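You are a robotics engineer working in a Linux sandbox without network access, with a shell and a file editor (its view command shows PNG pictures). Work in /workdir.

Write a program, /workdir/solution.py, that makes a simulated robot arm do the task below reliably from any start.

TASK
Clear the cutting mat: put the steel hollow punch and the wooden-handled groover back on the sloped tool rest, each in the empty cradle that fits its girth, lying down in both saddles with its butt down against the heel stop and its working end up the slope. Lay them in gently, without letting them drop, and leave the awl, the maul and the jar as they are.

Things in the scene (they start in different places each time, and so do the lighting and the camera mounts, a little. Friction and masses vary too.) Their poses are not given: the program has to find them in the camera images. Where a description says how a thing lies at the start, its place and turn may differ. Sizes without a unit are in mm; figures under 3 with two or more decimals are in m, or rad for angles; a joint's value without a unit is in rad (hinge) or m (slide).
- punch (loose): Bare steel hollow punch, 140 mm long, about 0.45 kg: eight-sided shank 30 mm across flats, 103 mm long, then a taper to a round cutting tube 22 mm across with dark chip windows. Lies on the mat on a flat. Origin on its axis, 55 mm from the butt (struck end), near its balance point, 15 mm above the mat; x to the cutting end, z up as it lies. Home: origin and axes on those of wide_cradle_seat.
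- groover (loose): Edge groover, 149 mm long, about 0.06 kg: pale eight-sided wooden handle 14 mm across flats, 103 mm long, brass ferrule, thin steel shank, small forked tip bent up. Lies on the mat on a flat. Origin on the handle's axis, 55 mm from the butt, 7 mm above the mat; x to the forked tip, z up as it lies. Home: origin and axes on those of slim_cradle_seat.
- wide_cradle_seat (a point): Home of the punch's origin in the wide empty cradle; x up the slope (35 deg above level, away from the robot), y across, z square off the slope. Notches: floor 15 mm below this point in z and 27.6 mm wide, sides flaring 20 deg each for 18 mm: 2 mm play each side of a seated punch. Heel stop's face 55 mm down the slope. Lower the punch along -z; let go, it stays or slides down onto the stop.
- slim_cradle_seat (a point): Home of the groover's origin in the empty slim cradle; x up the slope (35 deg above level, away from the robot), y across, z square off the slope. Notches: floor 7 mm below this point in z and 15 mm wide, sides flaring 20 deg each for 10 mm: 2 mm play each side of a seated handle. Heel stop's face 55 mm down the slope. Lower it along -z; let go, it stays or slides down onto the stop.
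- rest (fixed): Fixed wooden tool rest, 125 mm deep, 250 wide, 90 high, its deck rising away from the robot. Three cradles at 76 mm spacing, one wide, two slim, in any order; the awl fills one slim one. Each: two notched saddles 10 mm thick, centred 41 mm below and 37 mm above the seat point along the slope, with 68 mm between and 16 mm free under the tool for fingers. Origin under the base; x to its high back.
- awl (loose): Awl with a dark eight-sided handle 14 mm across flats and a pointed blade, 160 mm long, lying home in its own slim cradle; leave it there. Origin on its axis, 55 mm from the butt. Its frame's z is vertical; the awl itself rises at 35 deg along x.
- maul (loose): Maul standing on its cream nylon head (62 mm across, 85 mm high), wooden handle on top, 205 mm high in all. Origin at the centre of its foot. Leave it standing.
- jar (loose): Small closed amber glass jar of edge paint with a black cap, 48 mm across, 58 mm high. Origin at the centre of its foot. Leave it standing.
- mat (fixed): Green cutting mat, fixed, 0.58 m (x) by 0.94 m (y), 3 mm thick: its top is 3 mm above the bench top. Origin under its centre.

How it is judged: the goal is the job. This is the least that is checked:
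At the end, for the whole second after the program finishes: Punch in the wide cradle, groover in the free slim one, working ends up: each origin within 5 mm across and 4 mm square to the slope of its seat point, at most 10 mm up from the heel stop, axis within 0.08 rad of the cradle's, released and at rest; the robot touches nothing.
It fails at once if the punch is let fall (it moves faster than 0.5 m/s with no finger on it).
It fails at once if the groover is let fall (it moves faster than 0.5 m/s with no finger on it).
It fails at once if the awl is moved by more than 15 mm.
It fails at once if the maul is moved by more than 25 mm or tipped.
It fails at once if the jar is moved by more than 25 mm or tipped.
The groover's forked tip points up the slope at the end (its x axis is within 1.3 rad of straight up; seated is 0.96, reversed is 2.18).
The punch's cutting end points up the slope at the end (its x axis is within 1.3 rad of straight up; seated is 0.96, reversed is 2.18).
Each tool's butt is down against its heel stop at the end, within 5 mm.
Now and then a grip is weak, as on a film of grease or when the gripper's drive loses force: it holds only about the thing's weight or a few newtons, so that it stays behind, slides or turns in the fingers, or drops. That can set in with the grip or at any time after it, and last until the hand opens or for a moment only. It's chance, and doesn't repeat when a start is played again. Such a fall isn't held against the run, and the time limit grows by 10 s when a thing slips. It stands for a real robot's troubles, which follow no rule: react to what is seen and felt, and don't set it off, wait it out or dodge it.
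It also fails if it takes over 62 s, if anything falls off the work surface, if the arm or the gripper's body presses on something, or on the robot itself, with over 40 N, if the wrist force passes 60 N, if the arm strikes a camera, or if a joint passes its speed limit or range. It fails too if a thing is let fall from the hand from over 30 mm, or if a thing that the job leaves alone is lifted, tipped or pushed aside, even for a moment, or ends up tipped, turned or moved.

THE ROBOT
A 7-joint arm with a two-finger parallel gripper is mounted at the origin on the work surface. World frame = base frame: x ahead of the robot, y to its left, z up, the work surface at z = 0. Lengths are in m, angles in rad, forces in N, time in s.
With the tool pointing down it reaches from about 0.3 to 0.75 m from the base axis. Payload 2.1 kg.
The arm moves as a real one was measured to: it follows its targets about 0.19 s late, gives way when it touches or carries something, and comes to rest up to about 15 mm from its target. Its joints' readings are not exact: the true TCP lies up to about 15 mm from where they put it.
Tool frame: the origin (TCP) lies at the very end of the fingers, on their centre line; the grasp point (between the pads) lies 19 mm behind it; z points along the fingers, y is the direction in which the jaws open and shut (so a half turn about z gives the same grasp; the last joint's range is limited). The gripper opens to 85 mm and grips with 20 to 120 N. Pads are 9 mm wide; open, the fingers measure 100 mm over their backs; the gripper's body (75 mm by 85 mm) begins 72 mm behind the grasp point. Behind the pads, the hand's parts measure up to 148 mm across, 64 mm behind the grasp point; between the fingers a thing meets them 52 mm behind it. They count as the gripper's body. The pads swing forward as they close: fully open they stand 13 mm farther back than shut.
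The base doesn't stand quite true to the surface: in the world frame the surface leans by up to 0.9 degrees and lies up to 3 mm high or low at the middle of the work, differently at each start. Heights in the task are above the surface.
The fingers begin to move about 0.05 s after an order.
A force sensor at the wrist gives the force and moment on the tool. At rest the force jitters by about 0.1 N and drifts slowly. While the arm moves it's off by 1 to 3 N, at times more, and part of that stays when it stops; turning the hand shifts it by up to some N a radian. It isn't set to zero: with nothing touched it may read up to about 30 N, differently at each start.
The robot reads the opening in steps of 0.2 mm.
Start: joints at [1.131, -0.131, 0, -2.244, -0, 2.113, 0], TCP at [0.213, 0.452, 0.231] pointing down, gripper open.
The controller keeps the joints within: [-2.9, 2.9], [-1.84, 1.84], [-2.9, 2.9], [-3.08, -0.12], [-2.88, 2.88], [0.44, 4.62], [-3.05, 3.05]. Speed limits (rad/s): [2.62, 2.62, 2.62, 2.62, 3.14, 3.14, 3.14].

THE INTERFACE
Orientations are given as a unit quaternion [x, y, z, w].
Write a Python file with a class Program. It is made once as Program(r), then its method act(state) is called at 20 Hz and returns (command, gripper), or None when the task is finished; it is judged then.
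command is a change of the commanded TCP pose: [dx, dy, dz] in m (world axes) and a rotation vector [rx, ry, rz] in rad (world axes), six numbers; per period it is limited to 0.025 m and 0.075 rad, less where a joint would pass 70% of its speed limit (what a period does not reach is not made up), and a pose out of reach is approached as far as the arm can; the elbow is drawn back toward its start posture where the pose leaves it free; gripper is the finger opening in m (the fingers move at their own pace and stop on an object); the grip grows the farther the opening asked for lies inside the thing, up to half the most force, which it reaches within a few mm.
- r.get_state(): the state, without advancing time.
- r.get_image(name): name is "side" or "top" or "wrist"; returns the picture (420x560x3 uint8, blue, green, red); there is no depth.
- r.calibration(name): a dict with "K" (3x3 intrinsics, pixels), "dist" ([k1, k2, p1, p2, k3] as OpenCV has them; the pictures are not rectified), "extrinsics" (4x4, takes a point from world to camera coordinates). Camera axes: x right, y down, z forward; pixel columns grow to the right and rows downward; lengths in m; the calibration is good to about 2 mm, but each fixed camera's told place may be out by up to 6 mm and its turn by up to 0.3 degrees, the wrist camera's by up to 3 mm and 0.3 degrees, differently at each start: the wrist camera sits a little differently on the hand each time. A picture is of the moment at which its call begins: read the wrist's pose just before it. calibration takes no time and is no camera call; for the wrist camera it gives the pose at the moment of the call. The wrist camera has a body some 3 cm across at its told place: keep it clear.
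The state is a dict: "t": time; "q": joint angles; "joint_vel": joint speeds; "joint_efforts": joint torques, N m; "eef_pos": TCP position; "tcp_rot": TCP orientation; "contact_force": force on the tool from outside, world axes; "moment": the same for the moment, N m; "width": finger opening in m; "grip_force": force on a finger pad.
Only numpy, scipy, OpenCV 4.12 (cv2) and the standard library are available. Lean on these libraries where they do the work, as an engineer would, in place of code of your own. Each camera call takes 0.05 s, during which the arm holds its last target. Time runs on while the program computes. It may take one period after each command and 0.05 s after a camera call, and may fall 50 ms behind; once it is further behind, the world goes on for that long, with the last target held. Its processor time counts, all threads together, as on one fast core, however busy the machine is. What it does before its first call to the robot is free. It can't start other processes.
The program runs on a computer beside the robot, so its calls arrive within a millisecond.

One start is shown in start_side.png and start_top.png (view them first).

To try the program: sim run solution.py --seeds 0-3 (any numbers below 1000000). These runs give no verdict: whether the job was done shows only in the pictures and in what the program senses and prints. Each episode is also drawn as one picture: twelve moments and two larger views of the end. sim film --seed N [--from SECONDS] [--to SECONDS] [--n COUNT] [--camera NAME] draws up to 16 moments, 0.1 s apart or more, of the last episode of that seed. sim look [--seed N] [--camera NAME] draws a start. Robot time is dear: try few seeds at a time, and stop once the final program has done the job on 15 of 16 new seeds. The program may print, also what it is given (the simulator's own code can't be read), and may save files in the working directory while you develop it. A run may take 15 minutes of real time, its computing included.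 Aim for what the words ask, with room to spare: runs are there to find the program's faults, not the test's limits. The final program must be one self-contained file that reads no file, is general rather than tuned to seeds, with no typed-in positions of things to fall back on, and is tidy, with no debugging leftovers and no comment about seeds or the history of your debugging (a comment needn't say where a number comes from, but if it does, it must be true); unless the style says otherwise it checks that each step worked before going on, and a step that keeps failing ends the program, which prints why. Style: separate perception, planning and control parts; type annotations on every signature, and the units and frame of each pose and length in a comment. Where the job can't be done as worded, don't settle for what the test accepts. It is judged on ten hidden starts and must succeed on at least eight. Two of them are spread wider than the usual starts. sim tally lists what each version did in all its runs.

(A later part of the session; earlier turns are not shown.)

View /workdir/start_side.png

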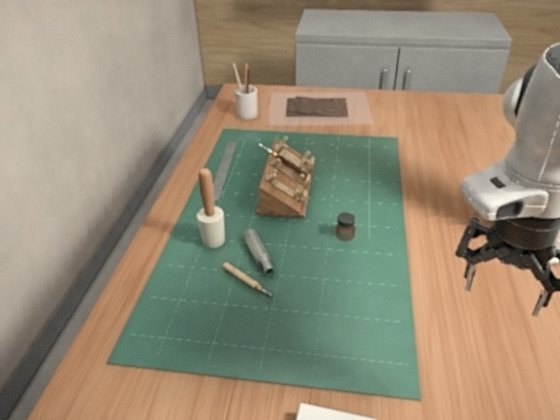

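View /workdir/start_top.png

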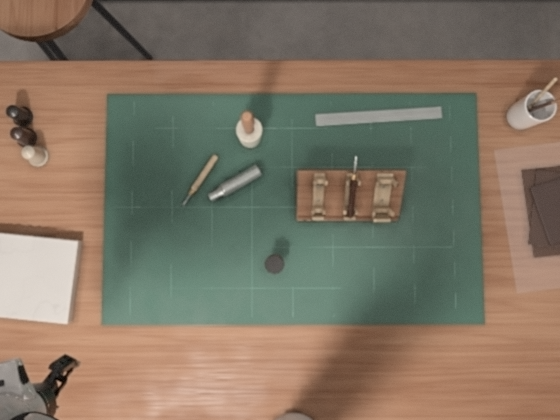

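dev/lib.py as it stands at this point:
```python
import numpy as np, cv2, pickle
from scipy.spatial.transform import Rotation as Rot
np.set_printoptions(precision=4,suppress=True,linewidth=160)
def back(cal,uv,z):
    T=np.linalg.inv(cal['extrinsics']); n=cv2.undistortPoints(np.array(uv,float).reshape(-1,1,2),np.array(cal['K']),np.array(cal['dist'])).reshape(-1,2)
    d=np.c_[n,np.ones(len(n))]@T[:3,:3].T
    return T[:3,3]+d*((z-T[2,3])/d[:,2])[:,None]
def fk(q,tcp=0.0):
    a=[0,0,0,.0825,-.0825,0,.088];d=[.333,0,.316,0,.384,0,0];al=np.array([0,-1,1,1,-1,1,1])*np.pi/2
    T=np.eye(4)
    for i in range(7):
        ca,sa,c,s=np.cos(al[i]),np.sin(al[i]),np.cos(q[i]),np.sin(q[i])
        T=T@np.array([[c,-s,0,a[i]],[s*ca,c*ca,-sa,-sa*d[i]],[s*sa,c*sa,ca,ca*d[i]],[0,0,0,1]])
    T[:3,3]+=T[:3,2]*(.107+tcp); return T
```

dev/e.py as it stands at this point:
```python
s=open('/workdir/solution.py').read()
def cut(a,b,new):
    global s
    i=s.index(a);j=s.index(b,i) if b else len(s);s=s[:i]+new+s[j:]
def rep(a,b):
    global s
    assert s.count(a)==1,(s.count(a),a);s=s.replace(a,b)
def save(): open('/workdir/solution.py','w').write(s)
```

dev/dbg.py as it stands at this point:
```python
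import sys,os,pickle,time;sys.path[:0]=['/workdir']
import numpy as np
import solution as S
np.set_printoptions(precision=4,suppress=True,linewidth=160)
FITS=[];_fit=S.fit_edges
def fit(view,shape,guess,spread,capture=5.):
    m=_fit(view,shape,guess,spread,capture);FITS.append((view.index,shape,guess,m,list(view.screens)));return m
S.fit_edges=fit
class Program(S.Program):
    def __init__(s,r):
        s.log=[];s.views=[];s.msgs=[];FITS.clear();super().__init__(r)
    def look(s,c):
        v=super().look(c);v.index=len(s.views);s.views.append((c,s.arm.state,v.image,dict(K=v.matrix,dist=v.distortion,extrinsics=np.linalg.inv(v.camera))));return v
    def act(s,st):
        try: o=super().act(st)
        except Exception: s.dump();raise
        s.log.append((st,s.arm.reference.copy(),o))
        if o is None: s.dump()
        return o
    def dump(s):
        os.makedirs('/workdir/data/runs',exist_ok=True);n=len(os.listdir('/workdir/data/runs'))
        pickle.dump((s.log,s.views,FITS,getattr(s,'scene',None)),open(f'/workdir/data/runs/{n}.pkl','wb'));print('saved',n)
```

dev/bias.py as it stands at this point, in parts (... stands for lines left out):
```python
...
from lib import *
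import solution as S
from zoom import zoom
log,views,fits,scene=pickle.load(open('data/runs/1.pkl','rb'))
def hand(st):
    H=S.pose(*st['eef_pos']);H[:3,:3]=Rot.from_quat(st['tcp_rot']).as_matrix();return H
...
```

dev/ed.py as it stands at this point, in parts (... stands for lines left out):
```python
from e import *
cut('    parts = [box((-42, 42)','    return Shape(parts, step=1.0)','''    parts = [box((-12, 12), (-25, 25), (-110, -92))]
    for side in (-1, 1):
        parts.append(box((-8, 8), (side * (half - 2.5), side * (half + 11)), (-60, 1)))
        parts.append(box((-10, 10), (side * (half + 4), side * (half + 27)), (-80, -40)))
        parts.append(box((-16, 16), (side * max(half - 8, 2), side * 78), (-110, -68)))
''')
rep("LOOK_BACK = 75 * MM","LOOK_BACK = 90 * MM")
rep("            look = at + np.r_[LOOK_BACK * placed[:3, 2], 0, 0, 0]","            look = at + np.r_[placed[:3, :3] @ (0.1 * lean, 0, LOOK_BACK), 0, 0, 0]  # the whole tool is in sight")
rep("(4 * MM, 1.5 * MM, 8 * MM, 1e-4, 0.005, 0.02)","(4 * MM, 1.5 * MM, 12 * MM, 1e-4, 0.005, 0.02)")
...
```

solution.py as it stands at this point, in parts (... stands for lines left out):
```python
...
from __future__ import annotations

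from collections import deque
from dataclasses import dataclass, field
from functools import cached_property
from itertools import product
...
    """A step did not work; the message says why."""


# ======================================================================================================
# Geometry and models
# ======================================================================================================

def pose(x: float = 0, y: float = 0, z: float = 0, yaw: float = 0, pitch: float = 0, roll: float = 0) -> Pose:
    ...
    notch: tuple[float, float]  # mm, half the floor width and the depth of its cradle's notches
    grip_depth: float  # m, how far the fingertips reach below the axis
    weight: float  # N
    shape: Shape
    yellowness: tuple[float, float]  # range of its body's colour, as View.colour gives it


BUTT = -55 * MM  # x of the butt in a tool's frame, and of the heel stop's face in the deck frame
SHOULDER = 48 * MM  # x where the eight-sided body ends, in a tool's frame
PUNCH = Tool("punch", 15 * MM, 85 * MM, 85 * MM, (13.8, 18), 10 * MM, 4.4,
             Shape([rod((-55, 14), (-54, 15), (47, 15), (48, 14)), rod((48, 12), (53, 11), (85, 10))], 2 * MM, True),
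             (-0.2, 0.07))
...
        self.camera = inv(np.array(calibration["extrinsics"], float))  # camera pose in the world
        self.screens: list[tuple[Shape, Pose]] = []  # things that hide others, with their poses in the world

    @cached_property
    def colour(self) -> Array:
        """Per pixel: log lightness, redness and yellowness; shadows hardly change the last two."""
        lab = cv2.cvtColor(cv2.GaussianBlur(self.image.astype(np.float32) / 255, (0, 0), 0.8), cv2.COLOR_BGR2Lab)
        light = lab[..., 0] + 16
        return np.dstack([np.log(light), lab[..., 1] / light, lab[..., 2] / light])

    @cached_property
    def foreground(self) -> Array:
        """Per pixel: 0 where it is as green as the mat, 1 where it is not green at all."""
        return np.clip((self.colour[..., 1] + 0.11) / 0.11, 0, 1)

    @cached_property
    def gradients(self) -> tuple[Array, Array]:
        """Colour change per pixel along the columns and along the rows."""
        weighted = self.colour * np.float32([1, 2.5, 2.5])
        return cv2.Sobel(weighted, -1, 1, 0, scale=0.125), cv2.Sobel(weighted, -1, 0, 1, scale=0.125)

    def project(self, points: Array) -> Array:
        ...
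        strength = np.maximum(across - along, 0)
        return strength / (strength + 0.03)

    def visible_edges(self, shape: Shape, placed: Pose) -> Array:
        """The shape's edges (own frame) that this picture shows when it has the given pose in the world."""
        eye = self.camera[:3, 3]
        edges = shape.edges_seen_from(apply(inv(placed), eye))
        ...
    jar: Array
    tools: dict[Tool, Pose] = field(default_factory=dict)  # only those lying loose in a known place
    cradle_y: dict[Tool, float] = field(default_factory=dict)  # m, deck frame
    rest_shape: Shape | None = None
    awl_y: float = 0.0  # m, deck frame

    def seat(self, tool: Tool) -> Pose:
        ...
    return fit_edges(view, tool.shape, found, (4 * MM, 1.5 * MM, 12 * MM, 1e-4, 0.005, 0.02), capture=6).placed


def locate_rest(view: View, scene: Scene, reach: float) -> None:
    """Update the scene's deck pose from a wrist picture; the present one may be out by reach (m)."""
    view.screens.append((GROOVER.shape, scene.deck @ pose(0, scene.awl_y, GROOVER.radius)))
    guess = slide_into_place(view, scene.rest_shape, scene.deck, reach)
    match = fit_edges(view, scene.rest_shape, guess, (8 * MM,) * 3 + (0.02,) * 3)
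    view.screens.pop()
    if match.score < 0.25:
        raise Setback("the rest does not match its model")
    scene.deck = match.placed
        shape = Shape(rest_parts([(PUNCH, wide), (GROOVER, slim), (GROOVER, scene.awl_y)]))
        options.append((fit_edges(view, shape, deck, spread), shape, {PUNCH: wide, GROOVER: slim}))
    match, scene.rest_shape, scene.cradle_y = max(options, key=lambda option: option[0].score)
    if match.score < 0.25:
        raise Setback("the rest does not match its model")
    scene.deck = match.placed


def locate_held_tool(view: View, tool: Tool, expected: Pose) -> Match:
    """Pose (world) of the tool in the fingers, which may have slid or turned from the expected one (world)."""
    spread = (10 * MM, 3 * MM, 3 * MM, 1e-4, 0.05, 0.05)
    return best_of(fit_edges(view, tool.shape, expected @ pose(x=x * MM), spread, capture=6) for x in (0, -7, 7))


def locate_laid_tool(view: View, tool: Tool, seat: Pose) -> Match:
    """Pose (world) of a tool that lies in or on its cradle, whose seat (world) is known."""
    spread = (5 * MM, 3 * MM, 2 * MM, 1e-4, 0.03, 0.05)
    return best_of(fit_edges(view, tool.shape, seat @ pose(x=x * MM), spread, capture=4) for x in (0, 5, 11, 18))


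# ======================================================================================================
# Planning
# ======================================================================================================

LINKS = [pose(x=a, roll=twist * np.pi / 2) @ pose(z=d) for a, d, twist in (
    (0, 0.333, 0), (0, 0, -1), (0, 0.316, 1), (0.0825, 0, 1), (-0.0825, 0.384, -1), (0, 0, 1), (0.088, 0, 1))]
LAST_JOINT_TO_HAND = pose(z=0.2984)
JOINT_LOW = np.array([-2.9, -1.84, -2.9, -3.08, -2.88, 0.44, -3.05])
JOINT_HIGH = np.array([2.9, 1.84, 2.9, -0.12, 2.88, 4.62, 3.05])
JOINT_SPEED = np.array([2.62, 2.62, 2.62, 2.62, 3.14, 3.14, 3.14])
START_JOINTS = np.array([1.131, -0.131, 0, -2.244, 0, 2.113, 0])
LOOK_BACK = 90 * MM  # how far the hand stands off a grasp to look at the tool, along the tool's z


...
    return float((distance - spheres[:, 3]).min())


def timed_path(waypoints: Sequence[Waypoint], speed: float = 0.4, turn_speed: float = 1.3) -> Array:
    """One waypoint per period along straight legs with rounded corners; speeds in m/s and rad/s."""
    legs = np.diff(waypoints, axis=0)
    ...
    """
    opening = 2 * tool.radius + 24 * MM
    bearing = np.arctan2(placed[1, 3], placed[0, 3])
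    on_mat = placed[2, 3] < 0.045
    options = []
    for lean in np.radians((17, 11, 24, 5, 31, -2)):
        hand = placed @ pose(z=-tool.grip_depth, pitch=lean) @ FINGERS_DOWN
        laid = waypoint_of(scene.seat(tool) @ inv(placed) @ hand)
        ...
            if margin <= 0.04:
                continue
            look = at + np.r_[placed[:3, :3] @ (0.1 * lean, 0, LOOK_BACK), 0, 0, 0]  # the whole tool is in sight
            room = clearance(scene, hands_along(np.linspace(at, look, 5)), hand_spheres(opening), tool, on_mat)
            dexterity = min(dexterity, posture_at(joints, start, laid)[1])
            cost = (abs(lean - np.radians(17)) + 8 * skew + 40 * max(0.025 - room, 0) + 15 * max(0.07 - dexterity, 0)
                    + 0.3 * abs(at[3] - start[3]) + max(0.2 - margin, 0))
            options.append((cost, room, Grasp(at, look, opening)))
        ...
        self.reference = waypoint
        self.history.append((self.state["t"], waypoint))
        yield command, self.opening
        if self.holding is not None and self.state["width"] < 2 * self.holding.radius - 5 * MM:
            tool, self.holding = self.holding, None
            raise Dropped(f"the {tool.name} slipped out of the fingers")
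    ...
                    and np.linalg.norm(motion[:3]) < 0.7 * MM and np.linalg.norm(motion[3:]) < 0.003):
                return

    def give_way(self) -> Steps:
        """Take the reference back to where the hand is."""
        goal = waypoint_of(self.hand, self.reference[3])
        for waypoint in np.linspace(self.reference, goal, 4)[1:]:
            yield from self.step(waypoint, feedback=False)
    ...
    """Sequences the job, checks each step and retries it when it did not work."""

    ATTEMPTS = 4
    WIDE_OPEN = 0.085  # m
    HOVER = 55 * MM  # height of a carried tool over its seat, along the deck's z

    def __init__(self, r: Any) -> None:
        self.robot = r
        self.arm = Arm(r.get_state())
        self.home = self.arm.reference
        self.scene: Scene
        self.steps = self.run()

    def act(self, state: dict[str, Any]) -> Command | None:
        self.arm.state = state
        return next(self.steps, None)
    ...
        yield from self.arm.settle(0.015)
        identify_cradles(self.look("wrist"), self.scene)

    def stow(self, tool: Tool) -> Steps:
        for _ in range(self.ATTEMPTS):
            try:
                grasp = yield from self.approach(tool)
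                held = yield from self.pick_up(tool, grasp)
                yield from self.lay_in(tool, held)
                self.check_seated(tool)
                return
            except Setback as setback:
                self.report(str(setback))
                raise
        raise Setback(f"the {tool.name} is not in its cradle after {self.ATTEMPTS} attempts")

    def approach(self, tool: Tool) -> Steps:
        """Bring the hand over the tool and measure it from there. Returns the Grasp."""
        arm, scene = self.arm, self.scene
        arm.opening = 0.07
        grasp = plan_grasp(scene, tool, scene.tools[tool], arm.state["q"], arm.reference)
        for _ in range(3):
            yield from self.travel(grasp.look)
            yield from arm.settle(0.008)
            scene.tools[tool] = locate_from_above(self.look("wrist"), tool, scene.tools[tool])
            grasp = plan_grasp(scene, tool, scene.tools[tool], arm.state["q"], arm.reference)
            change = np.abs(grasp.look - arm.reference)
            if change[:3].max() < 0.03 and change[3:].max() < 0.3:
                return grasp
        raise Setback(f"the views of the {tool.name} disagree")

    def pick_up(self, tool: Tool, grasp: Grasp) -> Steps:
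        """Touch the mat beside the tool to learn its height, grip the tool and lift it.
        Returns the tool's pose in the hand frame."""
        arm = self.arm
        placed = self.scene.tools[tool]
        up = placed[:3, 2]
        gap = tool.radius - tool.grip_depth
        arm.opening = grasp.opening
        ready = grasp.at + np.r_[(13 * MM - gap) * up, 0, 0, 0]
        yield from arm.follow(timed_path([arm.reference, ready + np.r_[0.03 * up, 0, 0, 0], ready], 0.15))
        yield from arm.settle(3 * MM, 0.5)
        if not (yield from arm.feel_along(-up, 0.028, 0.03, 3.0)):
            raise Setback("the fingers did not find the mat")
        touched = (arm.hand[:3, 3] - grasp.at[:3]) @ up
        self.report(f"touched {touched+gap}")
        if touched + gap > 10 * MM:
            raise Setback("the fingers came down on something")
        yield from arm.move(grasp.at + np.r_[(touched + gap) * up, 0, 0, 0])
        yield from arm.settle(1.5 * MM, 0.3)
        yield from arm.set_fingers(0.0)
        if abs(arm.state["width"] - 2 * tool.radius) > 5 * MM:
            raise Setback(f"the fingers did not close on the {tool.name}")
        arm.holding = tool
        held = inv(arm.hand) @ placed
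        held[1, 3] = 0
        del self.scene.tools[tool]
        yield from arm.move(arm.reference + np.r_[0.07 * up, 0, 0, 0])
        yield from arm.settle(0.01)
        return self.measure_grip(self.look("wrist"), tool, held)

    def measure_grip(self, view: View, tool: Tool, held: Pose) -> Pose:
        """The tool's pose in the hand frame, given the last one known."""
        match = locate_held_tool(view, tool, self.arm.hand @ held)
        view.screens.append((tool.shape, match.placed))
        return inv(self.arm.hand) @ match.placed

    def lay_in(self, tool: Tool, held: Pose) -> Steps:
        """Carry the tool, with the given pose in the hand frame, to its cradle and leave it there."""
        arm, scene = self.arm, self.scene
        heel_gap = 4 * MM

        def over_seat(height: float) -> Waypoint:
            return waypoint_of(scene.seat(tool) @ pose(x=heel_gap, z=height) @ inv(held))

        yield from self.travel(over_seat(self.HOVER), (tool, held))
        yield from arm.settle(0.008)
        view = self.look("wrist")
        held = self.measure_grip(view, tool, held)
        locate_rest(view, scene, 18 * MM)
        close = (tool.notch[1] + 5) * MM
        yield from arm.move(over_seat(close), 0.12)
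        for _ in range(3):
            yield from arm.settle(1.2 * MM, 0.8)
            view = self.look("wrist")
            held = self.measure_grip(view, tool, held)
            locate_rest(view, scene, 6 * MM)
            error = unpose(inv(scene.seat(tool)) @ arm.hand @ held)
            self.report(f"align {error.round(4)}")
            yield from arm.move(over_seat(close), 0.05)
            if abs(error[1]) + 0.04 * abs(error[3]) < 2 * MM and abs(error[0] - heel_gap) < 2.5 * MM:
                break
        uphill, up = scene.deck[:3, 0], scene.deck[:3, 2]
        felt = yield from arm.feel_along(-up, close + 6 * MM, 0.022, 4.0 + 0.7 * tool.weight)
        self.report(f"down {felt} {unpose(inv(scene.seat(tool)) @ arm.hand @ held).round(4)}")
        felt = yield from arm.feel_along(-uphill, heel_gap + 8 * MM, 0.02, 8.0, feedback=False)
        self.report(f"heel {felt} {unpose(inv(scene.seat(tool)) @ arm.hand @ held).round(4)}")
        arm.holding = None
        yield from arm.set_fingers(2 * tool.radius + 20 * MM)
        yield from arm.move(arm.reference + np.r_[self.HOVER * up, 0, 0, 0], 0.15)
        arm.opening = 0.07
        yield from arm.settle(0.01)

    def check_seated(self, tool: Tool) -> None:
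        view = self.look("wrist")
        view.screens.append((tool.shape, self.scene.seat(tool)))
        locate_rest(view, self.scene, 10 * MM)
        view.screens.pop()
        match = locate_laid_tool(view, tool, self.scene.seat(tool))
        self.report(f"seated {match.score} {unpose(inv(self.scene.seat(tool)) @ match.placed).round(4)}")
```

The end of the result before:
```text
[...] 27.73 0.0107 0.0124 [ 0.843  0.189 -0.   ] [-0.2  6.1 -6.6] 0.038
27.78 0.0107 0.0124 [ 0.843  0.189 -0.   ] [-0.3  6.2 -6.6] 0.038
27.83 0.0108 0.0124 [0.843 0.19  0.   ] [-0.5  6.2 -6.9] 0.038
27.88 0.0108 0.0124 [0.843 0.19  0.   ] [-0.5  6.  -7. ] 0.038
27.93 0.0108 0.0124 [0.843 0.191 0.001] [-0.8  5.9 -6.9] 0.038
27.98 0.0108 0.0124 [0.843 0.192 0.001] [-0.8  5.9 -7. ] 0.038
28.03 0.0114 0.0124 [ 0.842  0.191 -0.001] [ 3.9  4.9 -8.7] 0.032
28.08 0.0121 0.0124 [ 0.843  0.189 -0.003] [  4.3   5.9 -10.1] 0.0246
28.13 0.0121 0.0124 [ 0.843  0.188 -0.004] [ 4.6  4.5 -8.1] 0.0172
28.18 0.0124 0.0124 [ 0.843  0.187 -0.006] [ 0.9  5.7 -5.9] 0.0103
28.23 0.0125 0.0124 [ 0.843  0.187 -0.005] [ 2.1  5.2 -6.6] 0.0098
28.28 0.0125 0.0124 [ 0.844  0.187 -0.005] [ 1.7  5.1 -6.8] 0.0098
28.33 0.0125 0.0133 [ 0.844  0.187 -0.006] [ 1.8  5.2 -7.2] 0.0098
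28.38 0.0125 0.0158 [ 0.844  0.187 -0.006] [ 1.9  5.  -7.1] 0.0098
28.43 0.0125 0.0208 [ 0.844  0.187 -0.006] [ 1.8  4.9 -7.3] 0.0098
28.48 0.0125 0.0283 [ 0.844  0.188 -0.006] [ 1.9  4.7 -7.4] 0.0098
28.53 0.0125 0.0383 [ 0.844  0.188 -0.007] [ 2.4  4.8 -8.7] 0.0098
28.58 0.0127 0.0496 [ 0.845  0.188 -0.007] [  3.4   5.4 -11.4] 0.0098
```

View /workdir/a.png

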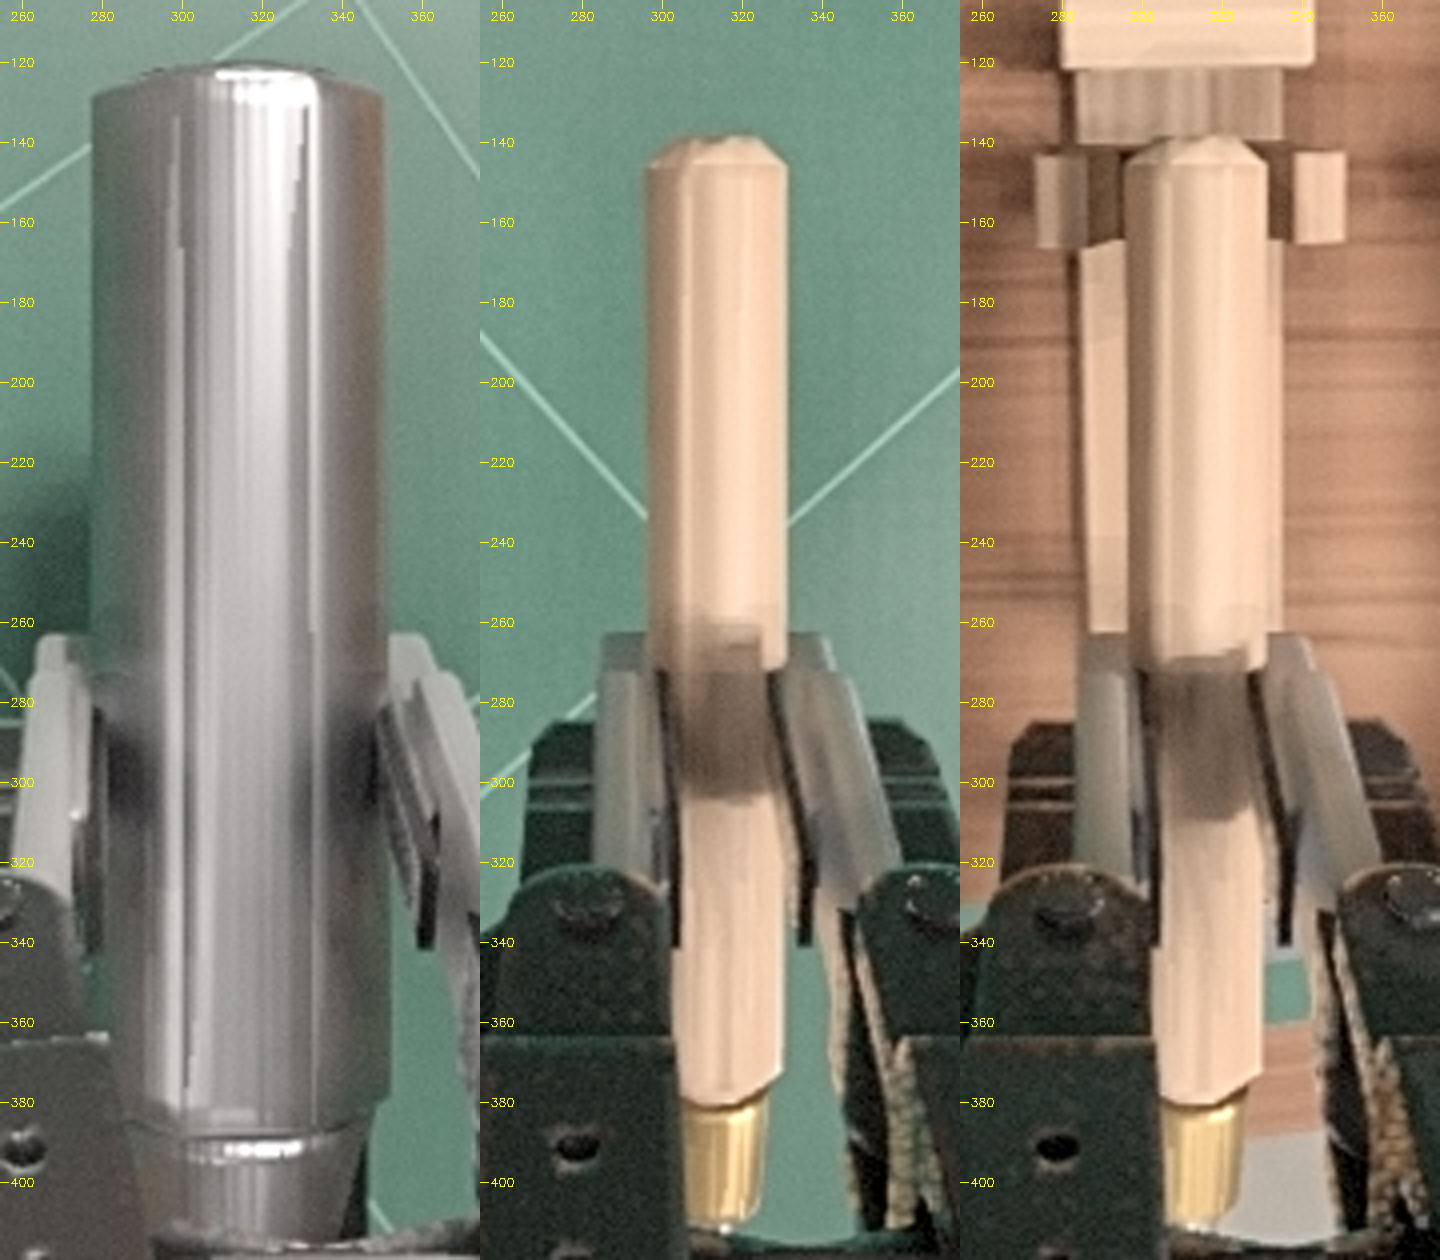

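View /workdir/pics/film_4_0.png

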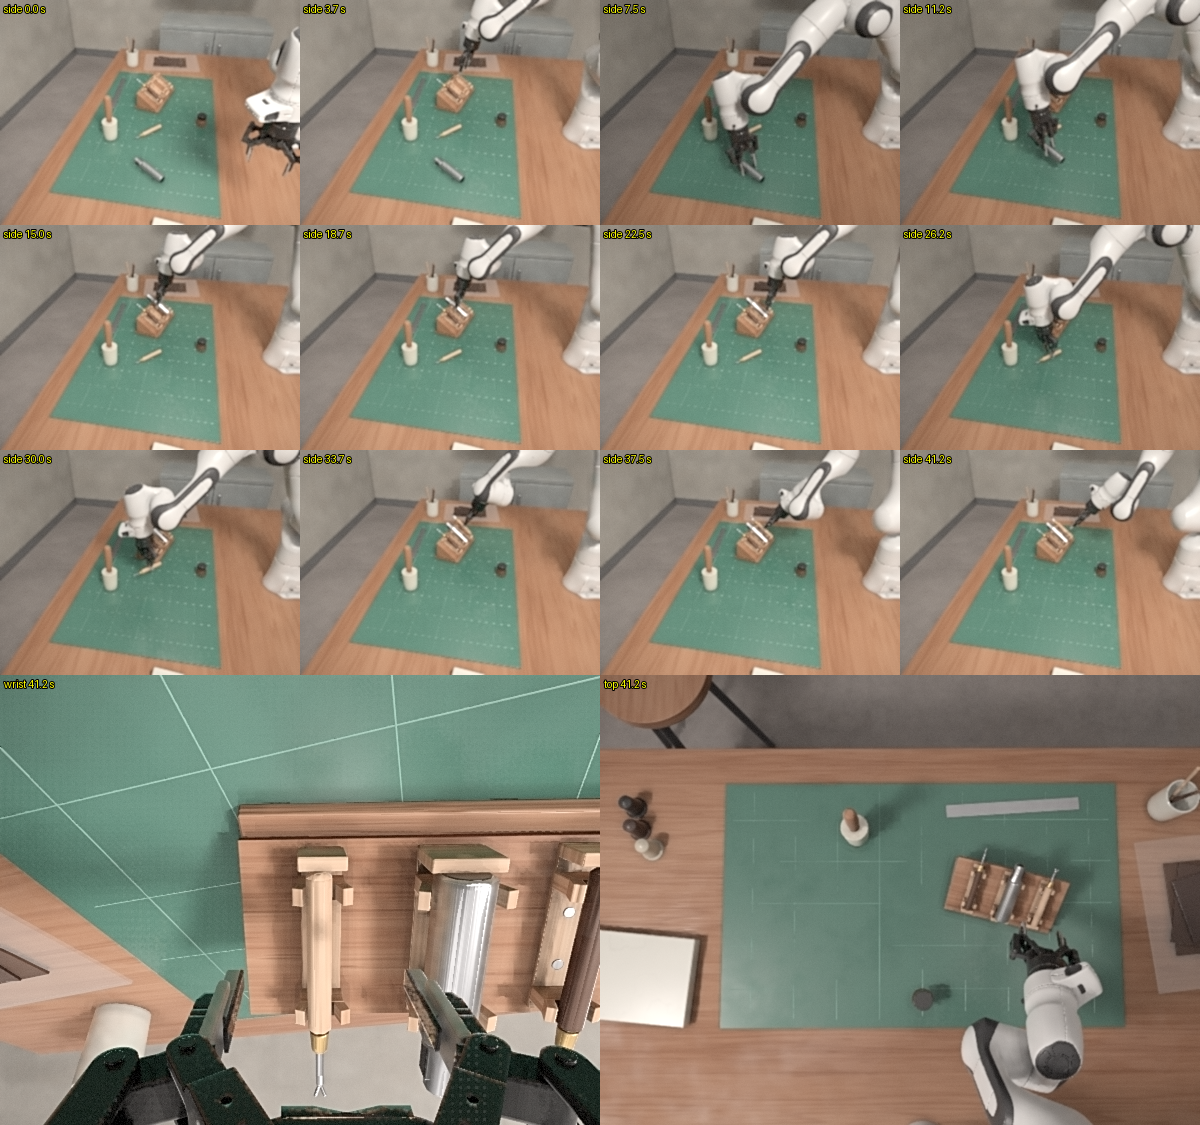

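```bash
cd /workdir; cat > dev/cal.py <<'E'
import sys;sys.path[:0]=['dev','.']
from lib import *
import solution as S
log,views,fits,scene=pickle.load(open('data/runs/1.pkl','rb'))
out=[]
for i,tool,z in [(2,S.PUNCH,.026),(8,S.GROOVER,.018)]:
    c,st,I,cal=views[i];v=S.View(I,cal);g=max([f[3] for f in fits if f[0]==i],key=lambda m:m.score).placed.copy()
    e=v.camera[:3,3];g[:3,3]=e+(g[:3,3]-e)*(z-e[2])/(g[2,3]-e[2]);u=S.unpose(g);g=S.pose(*u[:4])
    G=S.plane_grid(np.arange(-.065,.105,.0001),np.arange(-.022,.022,.0001)).transpose(1,0,2)
    J=cv2.remap(I,v.project(S.apply(g,G)).astype(np.float32),None,cv2.INTER_CUBIC)
    for x in range(-60,105,5): cv2.line(J,((x+65)*10,0),((x+65)*10,15),(0,255,255));cv2.putText(J,str(x),((x+65)*10-10,28),0,.4,(0,255,255))
    for y in range(-20,21,5): cv2.line(J,(0,(y+22)*10),(15,(y+22)*10),(0,255,255))
    p,_=v.draw_edges(v.visible_edges(tool.shape,g),g);P=S.apply(S.inv(g),v.on_level(p,z))
    for x,y,_ in P: cv2.circle(J,(int(x*1e4+650),int(y*1e4+220)),2,(0,0,255),-1)
    out.append(J);print(S.apply(S.inv(g),e))
cv2.imwrite('a.png',np.vstack(out))
E
python3 dev/cal.py
```

View /workdir/a.png

```text
[-0.0179 -0.003   0.2609]
[-0.0238 -0.0028  0.262 ]
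```

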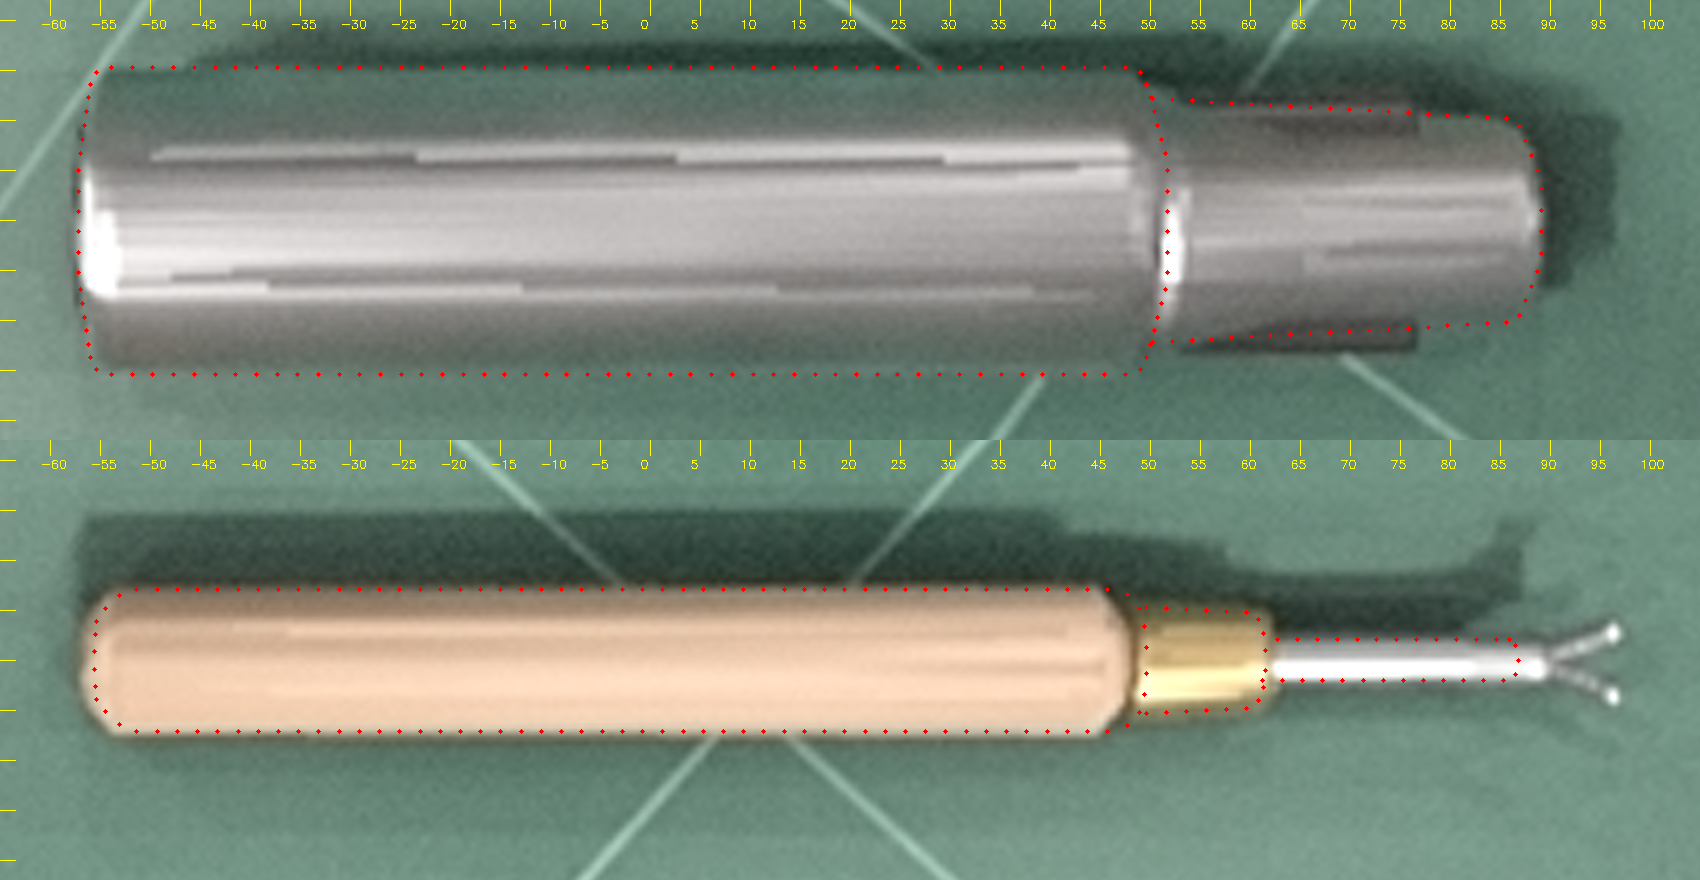

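```bash
cd /workdir; cat > dev/ed.py <<'E'
from e import *
cut('PUNCH = Tool(','SLOPE =','''PUNCH = Tool("punch", 15 * MM, 85 * MM, 85 * MM, (13.8, 18), 12 * MM, 4.4, (-0.2, 0.07), Shape(
    [rod((-55, 14), (-54, 15.2), (46, 15.2), (48, 13)), rod((48, 12.5), (85, 10.3))], 2 * MM, outline_only=True))
GROOVER = Tool("groover", 7 * MM, 94 * MM, 58 * MM, (7.5, 10), 5 * MM, 0.6, (0.11, 0.6), Shape(
    [rod((-55, 4.3), (-52, 7.4), (45, 7.4), (48, 5.3)), rod((48, 5.4), (61.5, 4.9)), rod((61.5, 2), (88, 2))],
    2 * MM, outline_only=True))

''')
rep('''    shape: Shape
    yellowness: tuple[float, float]  # range of its body's colour, as View.colour gives it
''','''    yellowness: tuple[float, float]  # range of its body's colour, as View.colour gives it
    shape: Shape  # its outline as the pictures show it
''')
rep('SHOULDER = 48 * MM  # x where the eight-sided body ends, in a tool\'s frame\n','')
rep("side * (half - 2.5)","side * (half - 0.5)");rep("max(half - 8, 2)","max(half - 3, 2)")
rep('''        weighted = self.colour * np.float32([1, 2.5, 2.5])
''','''        weighted = self.lab * np.float32([1, 2.5, 2.5]) / (cv2.blur(self.lab[..., 0], (21, 21))[..., None] + 16)
''')
cut('''    @cached_property
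    def colour''','''    @cached_property
    def foreground''','''    @cached_property
    def lab(self) -> Array:
        return cv2.cvtColor(cv2.GaussianBlur(self.image.astype(np.float32) / 255, (0, 0), 0.8), cv2.COLOR_BGR2Lab)

    @cached_property
    def colour(self) -> Array:
        """Per pixel: log lightness, redness and yellowness; shadows hardly change the last two."""
        light = self.lab[..., 0] + 16
        return np.dstack([np.log(light), self.lab[..., 1] / light, self.lab[..., 2] / light])

''')
rep('''    def visible_edges(self, shape: Shape, placed: Pose) -> Array:''','''    def behind(self, *screens: tuple[Shape, Pose]) -> View:
        """The same picture with more things, each with its pose in the world, known to hide what is behind them."""
        other = copy(self)
        other.screens, other.gradients = self.screens + list(screens), self.gradients
        return other

    def visible_edges(self, shape: Shape, placed: Pose) -> Array:''')
rep("from dataclasses","from copy import copy\nfrom dataclasses")
rep('''    rest_shape: Shape | None = None
''','''    seated: list[Tool] = field(default_factory=list)
    rest_shape: Shape | None = None
''')
cut('def locate_rest','    if match.score < 0.25','''def locate_rest(view: View, scene: Scene, reach: float) -> None:
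    """Update the scene's deck pose from a wrist picture; the present one may be out by reach (m)."""
    awl = GROOVER.shape, scene.deck @ pose(0, scene.awl_y, GROOVER.radius)  # the two handles are of one size
    view = view.behind(awl, *((tool.shape, scene.seat(tool)) for tool in scene.seated))
    guess = slide_into_place(view, scene.rest_shape, scene.deck, reach)
    match = fit_edges(view, scene.rest_shape, guess, (8 * MM,) * 3 + (0.02,) * 3)
''')
s=__import__('e').s
import e; e.s=e.s.replace("match.score < 0.25","match.score < 0.38")
cut('def locate_held_tool','# ======================================================================================================\n# Planning','''def locate_held_tool(view: View, tool: Tool, expected: Pose) -> Match:
    """Pose (world) of the tool in the fingers, which may have slid or turned from the expected one (world).

    The camera looks squarely at the tool and hardly sees a small pitch, so a turn is believed only if it
    fits the picture clearly better.
    """
    level = best_of(fit_edges(view, tool.shape, expected @ pose(x=x * MM), (8 * MM, 3 * MM, 0.1 * MM, 1e-4, 1e-3, 0.06))
                    for x in (0, -6, 6))
    if level.score > 0.7:
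        return level
    turned = best_of(fit_edges(view, tool.shape, level.placed @ pose(x=x * MM, pitch=pitch),
                               (8 * MM, 2 * MM, 2 * MM, 1e-4, 0.15, 0.03), capture=8)
                     for x, pitch in [(-16, 0), (16, 0), (0, 0.25), (0, -0.25), (0, 0.55), (0, -0.55)])
    return turned if turned.score > level.score + 0.1 else level


def locate_laid_tool(view: View, scene: Scene, tool: Tool) -> Match:
    """Pose (world) of a tool that lies along its cradle."""
    spread = (5 * MM, 3 * MM, 0.1 * MM, 1e-4, 1e-3, 0.05)
    return best_of(fit_edges(view, tool.shape, scene.seat(tool) @ pose(x=x * MM), spread, capture=4)
                   for x in (0, 5, 10, -6))


''')
rep("2 * self.holding.radius - 5 * MM","2 * self.holding.radius - 9 * MM")
cut('    def stow(self',None,'''    def stow(self, tool: Tool) -> Steps:
        for _ in range(self.ATTEMPTS):
            try:
                if tool not in self.scene.tools:
                    yield from self.search(tool)
                    if tool in self.scene.seated:
                        return
                grasp = yield from self.approach(tool)
                yield from self.pick_up(tool, grasp)
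                yield from self.lay_in(tool)
                if self.inspect_cradle(tool):
                    return
                self.report(f"the {tool.name} is not seated")
            except Setback as setback:
                self.report(str(setback))
                yield from self.recover(tool)
        raise Setback(f"the {tool.name} is not in its cradle after {self.ATTEMPTS} attempts")

    def recover(self, tool: Tool) -> Steps:
        """Get back to an empty, open hand that is clear of things."""
        arm = self.arm
        if arm.holding is not None:
            try:
                yield from self.put_back(tool)
            except Dropped as setback:
                self.report(str(setback))
        arm.opening = 2 * tool.radius + 24 * MM
        yield from arm.wait(0.2, feedback=False)
        height = 0.17 if over_rest(self.scene, arm.hand) else 0.09
        yield from arm.move(arm.reference + (0, 0, max(height - arm.reference[2], 0.01), 0, 0, 0))

    def put_back(self, tool: Tool) -> Steps:
        """Lay the held tool down where it was picked up from the mat."""
        arm = self.arm
        if over_rest(self.scene, arm.hand):
            yield from arm.move(arm.reference + np.r_[0.04 * self.scene.deck[:3, 2], 0, 0, 0])
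        yield from self.travel(self.picked_at + (0, 0, 0.06, 0, 0, 0), (tool, self.held))
        yield from arm.settle(0.005, 0.3)
        yield from arm.feel_along(np.array([0, 0, -1.0]), 0.065, 0.05, 6.0 + tool.weight)
        arm.holding = None
        self.scene.tools[tool] = lying_under(hand_at(self.picked_at), tool)
        yield from arm.give_way()

    def search(self, tool: Tool) -> Steps:
        """Find a lost tool: in its cradle if the hand is there, else on the mat, with the arm out of the way."""
        if over_rest(self.scene, self.arm.hand):
            yield from self.travel(self.cradle_view(tool))
            yield from self.arm.settle(0.01)
            if self.inspect_cradle(tool) or tool in self.scene.tools:
                return
        yield from self.travel(self.home)
        self.scene.tools[tool] = find_on_mat(self.look("top"), tool)

    def cradle_view(self, tool: Tool) -> Waypoint:
        return waypoint_of(self.scene.seat(tool) @ pose(x=0.02, z=0.06, pitch=LEAN) @ FINGERS_DOWN)

    def approach(self, tool: Tool) -> Steps:
        """Bring the hand over the tool and measure it from there. Returns the Grasp."""
        arm, scene = self.arm, self.scene
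        arm.opening = self.LOOK_OPENING
        grasp = plan_grasp(scene, tool, scene.tools[tool], arm.state["q"], arm.reference)
        if not on_mat(scene.tools[tool]):
            return grasp
        for _ in range(3):
            yield from self.travel(grasp.look)
            yield from arm.settle(0.008)
            scene.tools[tool] = locate_from_above(self.look("wrist"), tool, scene.tools.pop(tool))
            grasp = plan_grasp(scene, tool, scene.tools[tool], arm.state["q"], arm.reference)
            change = np.abs(grasp.look - arm.reference)
            if change[:3].max() < 0.04 and change[3:].max() < 0.3:
                return grasp
        raise Setback(f"the views of the {tool.name} disagree")

    def pick_up(self, tool: Tool, grasp: Grasp) -> Steps:
        """Grip the tool and lift it. On the mat, the fingertips first feel for the mat's height."""
        arm = self.arm
        placed = self.scene.tools[tool]
        up = placed[:3, 2]
        arm.opening = grasp.opening
        ready = grasp.at + np.r_[(tool.grip_depth - tool.radius + 12 * MM) * up, 0, 0, 0]
        yield from arm.follow(timed_path([arm.reference, ready + np.r_[0.035 * up, 0, 0, 0], ready], 0.15))
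        yield from arm.settle(3 * MM, 0.6)
        if on_mat(placed):
            if not (yield from arm.feel_along(-up, 0.028, 0.03, 3.0)):
                raise Setback("the fingers did not find the mat")
            rise = arm.hand[2, 3] + 1.5 * MM + tool.radius - placed[2, 3]
            self.report(f"touched {rise:.4f}")
            if rise > 10 * MM:
                raise Setback("the fingers came down on something")
            placed = pose(z=rise) @ placed
            yield from arm.give_way((tool.radius - tool.grip_depth + 2 * MM) * up)
            self.picked_at = waypoint_of(arm.hand, arm.reference[3])
        else:
            yield from arm.move(grasp.at, 0.04)
            yield from arm.settle(2 * MM, 0.4)
        yield from arm.set_fingers(0.0)
        if abs(arm.state["width"] - 2 * tool.radius) > 7 * MM or arm.state["grip_force"] < 25:
            raise Setback(f"the fingers have no firm hold of the {tool.name}")
        arm.holding = tool
        self.held = inv(arm.hand) @ placed
        self.held[1, 3] = 0
        try:
            yield from arm.move(arm.reference + np.r_[0.06 * up, 0, 0, 0], 0.2)
            yield from arm.settle(0.015, 0.3)
        except Dropped:
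            if not on_mat(placed):
                del self.scene.tools[tool]
            raise
        del self.scene.tools[tool]
        self.measure_grip(tool)

    def measure_grip(self, tool: Tool) -> View:
        """Update the tool's pose in the hand from a new wrist picture, which is returned."""
        view, hand = self.look("wrist"), self.arm.hand
        match = locate_held_tool(view, tool, hand @ self.held)
        self.report(f"grip {match.score:.2f} {unpose(inv(hand @ self.held) @ match.placed).round(4)}")
        self.held = inv(hand) @ match.placed
        lean = unpose(inv(self.held) @ FINGERS_DOWN)
        if match.score < 0.4 or abs(lean[0]) > 0.02 or not -0.15 < lean[4] < 0.75:
            raise Setback(f"the {tool.name} has slid or turned in the fingers")
        return view.behind((tool.shape, match.placed))

    def over_seat(self, tool: Tool, height: float) -> Waypoint:
        """Where the hand holds the tool at a height (m, along the deck's z) over its seat."""
        return waypoint_of(self.scene.seat(tool) @ pose(x=self.HEEL_GAP, z=height) @ inv(self.held))

    def off_seat(self, tool: Tool) -> Array:
        """The held tool's [x, y, z, yaw, pitch, roll] (m, rad) in its seat's frame."""
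        return unpose(inv(self.scene.seat(tool)) @ self.arm.hand @ self.held)

    def line_up(self, tool: Tool, height: float) -> Steps:
        """Bring the held tool into line with its cradle, at a height (m, along the deck's z) over the seat."""
        arm = self.arm
        for _ in range(4):
            yield from arm.move(self.over_seat(tool, height), 0.12)
            yield from arm.settle(1.5 * MM, 0.8)
            locate_rest(self.measure_grip(tool), self.scene, 6 * MM)
            x, y, _, yaw, pitch, _ = self.off_seat(tool)
            self.report(f"align {self.off_seat(tool).round(4)}")
            if abs(y) + 0.04 * abs(yaw) < 2.5 * MM and abs(x - self.HEEL_GAP) < 3 * MM and abs(pitch) < 0.06:
                yield from arm.step(self.over_seat(tool, height))
                return
        raise Setback(f"the {tool.name} does not line up with its cradle")

    def lay_in(self, tool: Tool) -> Steps:
        """Carry the held tool to its cradle, lower it into the saddles, draw it down to the stop and let go."""
        arm, scene = self.arm, self.scene
        yield from self.travel(self.over_seat(tool, self.HOVER), (tool, self.held))
        yield from arm.settle(0.01, 0.6)
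        locate_rest(self.measure_grip(tool), scene, 18 * MM)
        height = (tool.notch[1] + 5) * MM
        for _ in range(2):
            yield from self.line_up(tool, height)
            uphill, up = scene.deck[:3, 0], scene.deck[:3, 2]
            felt = yield from arm.feel_along(-up, height + 6 * MM, 0.028, 3.5 + 0.7 * tool.weight)
            self.report(f"down {felt} {self.off_seat(tool).round(4)}")
            if self.off_seat(tool)[2] > 5 * MM:
                yield from arm.feel_along(-up, self.off_seat(tool)[2] + 3 * MM, 0.028, 5.0, feedback=False)
                self.report(f"down2 {self.off_seat(tool).round(4)}")
            if self.off_seat(tool)[2] < 6 * MM:
                break
        else:
            raise Setback(f"the {tool.name} does not go down into its cradle")
        felt = yield from arm.feel_along(-uphill, self.off_seat(tool)[0] + 6 * MM, 0.028, 7.0, feedback=False)
        self.report(f"heel {felt} {self.off_seat(tool).round(4)}")
        arm.holding = None
        yield from arm.give_way()
        yield from arm.set_fingers(2 * tool.radius + 20 * MM)
        clear = arm.reference + np.r_[0.04 * up, 0, 0, 0]
        yield from arm.follow(timed_path([arm.reference, clear, clear + np.r_[0.03 * up + 0.02 * uphill, 0, 0, 0]], 0.15))
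        arm.opening = self.LOOK_OPENING
        yield from arm.settle(0.01, 0.5)

    def inspect_cradle(self, tool: Tool) -> bool:
        """Whether the tool is seated, as seen from over its cradle. If it lies there askew, note where."""
        scene, view = self.scene, self.look("wrist")
        locate_rest(view.behind((tool.shape, scene.seat(tool))), scene, 12 * MM)
        match = locate_laid_tool(view, scene, tool)
        x, y, _, yaw, _, _ = unpose(inv(scene.seat(tool)) @ match.placed)
        self.report(f"seated {match.score:.2f} {x:.4f} {y:.4f} {yaw:.3f}")
        if match.score < 0.45:
            return False
        if abs(x) < 3 * MM and abs(y) < 4 * MM and abs(yaw) < 0.07:
            scene.seated.append(tool)
            return True
        scene.tools[tool] = match.placed
        return False
''')
rep('''    WIDE_OPEN = 0.085  # m
''','''    LOOK_OPENING = 0.07  # m, wide enough to see a tool between the fingers
    HEEL_GAP = 5 * MM  # left between butt and heel stop while a tool is lowered, along the deck's x
''')
rep('''        self.scene: Scene
''','''        self.scene: Scene
        self.held: Pose  # the gripped tool's pose in the hand frame
        self.picked_at: Waypoint  # where the last tool was taken from the mat
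''')
rep('''    def give_way(self) -> Steps:
        """Take the reference back to where the hand is."""
        goal = waypoint_of(self.hand, self.reference[3])''','''    def give_way(self, shift: Sequence[float] = (0, 0, 0)) -> Steps:
        """Take the reference back to where the hand is, plus a shift (m, world)."""
        goal = np.r_[self.hand[:3, 3] + shift, self.reference[3:]]''')
rep('''    on_mat = placed[2, 3] < 0.045
''','')
rep("tool, on_mat)","tool, on_mat(placed))")
rep("for lean in np.radians((17, 11, 24, 5, 31, -2)):","for lean in LEAN + np.radians((0, -6, 7, -12, 14, -19)):")
rep("abs(lean - np.radians(17))","abs(lean - LEAN)")
rep("LOOK_BACK = 90","LEAN = np.radians(17)  # of the hand toward a gripped tool's working end, where nothing speaks against it\nLOOK_BACK = 90")
rep('''def timed_path(''','''def on_mat(placed: Pose) -> bool:
    """Whether a tool at this pose (world) lies on the mat rather than on the rest."""
    return placed[2, 3] < 0.05


def over_rest(scene: Scene, hand: Pose) -> bool:
    """Whether the hand, at this pose (world), is over the rest."""
    x, y, _ = apply(inv(scene.deck @ pose(pitch=SLOPE)), hand[:3, 3])
    return -0.09 < x < 0.1 and abs(y) < 0.14


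def lying_under(hand: Pose, tool: Tool) -> Pose:
    """Pose (world) of the tool if it lay on the mat under the hand (pose in the world), along its x."""
    x, y, _, yaw, _, _ = waypoint_of(hand)
    return pose(x, y, MAT_TOP + tool.radius, yaw)


def timed_path(''')
save()
E
python3 dev/ed.py;  sim run dev/dbg.py --seeds 1-4
```

```text
seed 1: ran (37.37 s, 0.47 s of it while the program computed)
  peaks (forces smoothed over 0.04 s; joint_speed as a share of its limit): {'wrist_N': 13.86, 'joint_speed': 0.38}
  printed:
      8.2 s: touched 0.0011
      9.6 s: grip 0.63 [-0.0006 -0.0019 -0.     -0.0411 -0.      0.    ]
     12.1 s: grip 0.65 [-0.0008  0.0001 -0.     -0.0022 -0.0001  0.    ]
     13.8 s: grip 0.59 [-0.0001 -0.0003 -0.      0.0042 -0.0001 -0.    ]
     13.8 s: align [ 0.0067 -0.0019  0.0209  0.0067 -0.0109  0.0069]
     15.4 s: down True [ 0.0046 -0.0014 -0.0004  0.     -0.0003 -0.002 ]
     16.7 s: heel True [-0.0008 -0.0021 -0.0007 -0.0105 -0.0183 -0.0094]
     18.6 s: seated 0.64 -0.0004 -0.0025 0.002
     24.6 s: touched 0.0054
     26.3 s: grip 0.77 [ 0.002  -0.0005 -0.      0.048  -0.     -0.    ]
     29.8 s: grip 0.67 [-0.0004 -0.0007  0.     -0.022   0.     -0.    ]
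     31.6 s: grip 0.49 [ 0.0004  0.0001 -0.      0.0122 -0.     -0.    ]
     31.6 s: align [ 0.0062 -0.0009  0.0114  0.0118 -0.0025 -0.0047]
     32.7 s: down True [ 0.0037  0.0008  0.001  -0.0015  0.0009  0.0027]
     34.1 s: heel True [-0.0004 -0.0007  0.0009  0.0046 -0.0337  0.0014]
     36.0 s: seated 0.52 -0.0007 -0.0006 -0.017
     36.0 s: both tools are in their cradles
    saved 4
seed 2: ran (39.0 s, 0.45 s of it while the program computed)
  peaks (forces smoothed over 0.04 s; joint_speed as a share of its limit): {'wrist_N': 17.51, 'joint_speed': 0.47}
  printed:
      8.2 s: touched 0.0017
      9.8 s: grip 0.60 [-0.0018  0.0008  0.     -0.0235 -0.      0.    ]
     11.9 s: grip 0.71 [-0.0007 -0.0003 -0.      0.0029 -0.0001 -0.    ]
     13.6 s: grip 0.65 [-0.0001  0.0002 -0.     -0.0085 -0.      0.    ]
     13.6 s: align [ 0.0087 -0.0004  0.0199 -0.0089 -0.0119 -0.001 ]
     15.1 s: grip 0.64 [ 0.0001  0.     -0.      0.0005 -0.     -0.    ]
     15.1 s: align [ 0.0067 -0.0003  0.022   0.0035 -0.0008  0.0025]
     16.9 s: down True [ 0.0074 -0.0008  0.0002  0.0008 -0.0062 -0.002 ]
     18.2 s: heel True [-0.0008 -0.0013 -0.0002 -0.0005 -0.0371 -0.0093]
     20.2 s: seated 0.58 -0.0007 -0.0011 -0.010
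     26.1 s: touched 0.0035
     27.9 s: grip 0.81 [ 0.0029 -0.     -0.     -0.0065 -0.0001  0.    ]
     31.2 s: grip 0.64 [-0.0005  0.0001 -0.     -0.0041 -0.     -0.    ]
     33.0 s: grip 0.65 [ 0.0009 -0.0001 -0.      0.0032 -0.     -0.    ]
     33.0 s: align [ 0.0087 -0.0002  0.0125  0.0007 -0.0068  0.0005]
     34.5 s: grip 0.63 [-0.0008  0.     -0.     -0.001  -0.     -0.    ]
     34.5 s: align [ 0.004   0.0005  0.0122 -0.0018  0.0007  0.0037]
     35.6 s: down True [-0.0009 -0.0004  0.0046  0.0034  0.0144  0.001 ]
     35.8 s: heel False [-0.0009 -0.0004  0.0046  0.0026  0.0144  0.0006]
     37.6 s: seated 0.64 0.0007 -0.0004 0.022
     37.6 s: both tools are in their cradles
    saved 5
seed 3: ran (10.32 s, 0.62 s of it while the program computed)
  peaks (forces smoothed over 0.04 s; joint_speed as a share of its limit): {'wrist_N': 2.31, 'joint_speed': 0.29}
  printed:
      6.5 s: the hand cannot get at the punch
      7.2 s: the hand cannot get at the punch
      7.8 s: the hand cannot get at the punch
      8.4 s: the hand cannot get at the punch
      9.0 s: giving up: the punch is not in its cradle after 4 attempts
    saved 2
seed 4: ran (38.92 s, 0.52 s of it while the program computed)
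  peaks (forces smoothed over 0.04 s; joint_speed as a share of its limit): {'wrist_N': 11.33, 'joint_speed': 0.53}
  printed:
      8.8 s: touched 0.0045
     10.5 s: grip 0.48 [-0.0018 -0.0015  0.      0.0244 -0.     -0.    ]
     13.3 s: grip 0.57 [-0.0006  0.0004 -0.      0.0049  0.     -0.    ]
     15.0 s: grip 0.59 [-0.0001 -0.0001 -0.      0.0013  0.0001  0.    ]
     15.0 s: align [ 0.0074 -0.0008  0.0202  0.0023 -0.0072 -0.0013]
     16.4 s: down True [ 0.0048  0.0004  0.0016 -0.0047  0.0016  0.0025]
     17.7 s: heel True [-0.0003 -0.0015  0.0011 -0.0099 -0.0313 -0.0074]
     19.7 s: seated 0.53 0.0000 -0.0003 -0.006
     26.0 s: touched 0.0076
     27.7 s: grip 0.79 [ 0.0022 -0.0008 -0.     -0.0095 -0.0001  0.    ]
     31.5 s: grip 0.42 [ 0.0022 -0.0002  0.      0.0097 -0.     -0.    ]
     33.2 s: grip 0.52 [-0.0026  0.0001 -0.     -0.0005 -0.      0.    ]
     33.2 s: align [ 0.0047  0.0012  0.0118 -0.0057 -0.0089  0.0007]
     34.1 s: down True [ 0.0047  0.0007  0.0031 -0.0054  0.0001  0.0043]
     35.5 s: heel True [-0.0008  0.0009  0.003   0.0177 -0.0239  0.0107]
     37.6 s: seated 0.47 0.0012 0.0008 0.025
     37.6 s: both tools are in their cradles
    saved 3
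seed 1 drawn, picture: /workdir/pics/film_8_1.png
seed 2 drawn, picture: /workdir/pics/film_8_2.png
seed 3 drawn, picture: /workdir/pics/film_8_3.png
seed 4 drawn, picture: /workdir/pics/film_8_4.png
4 run
```

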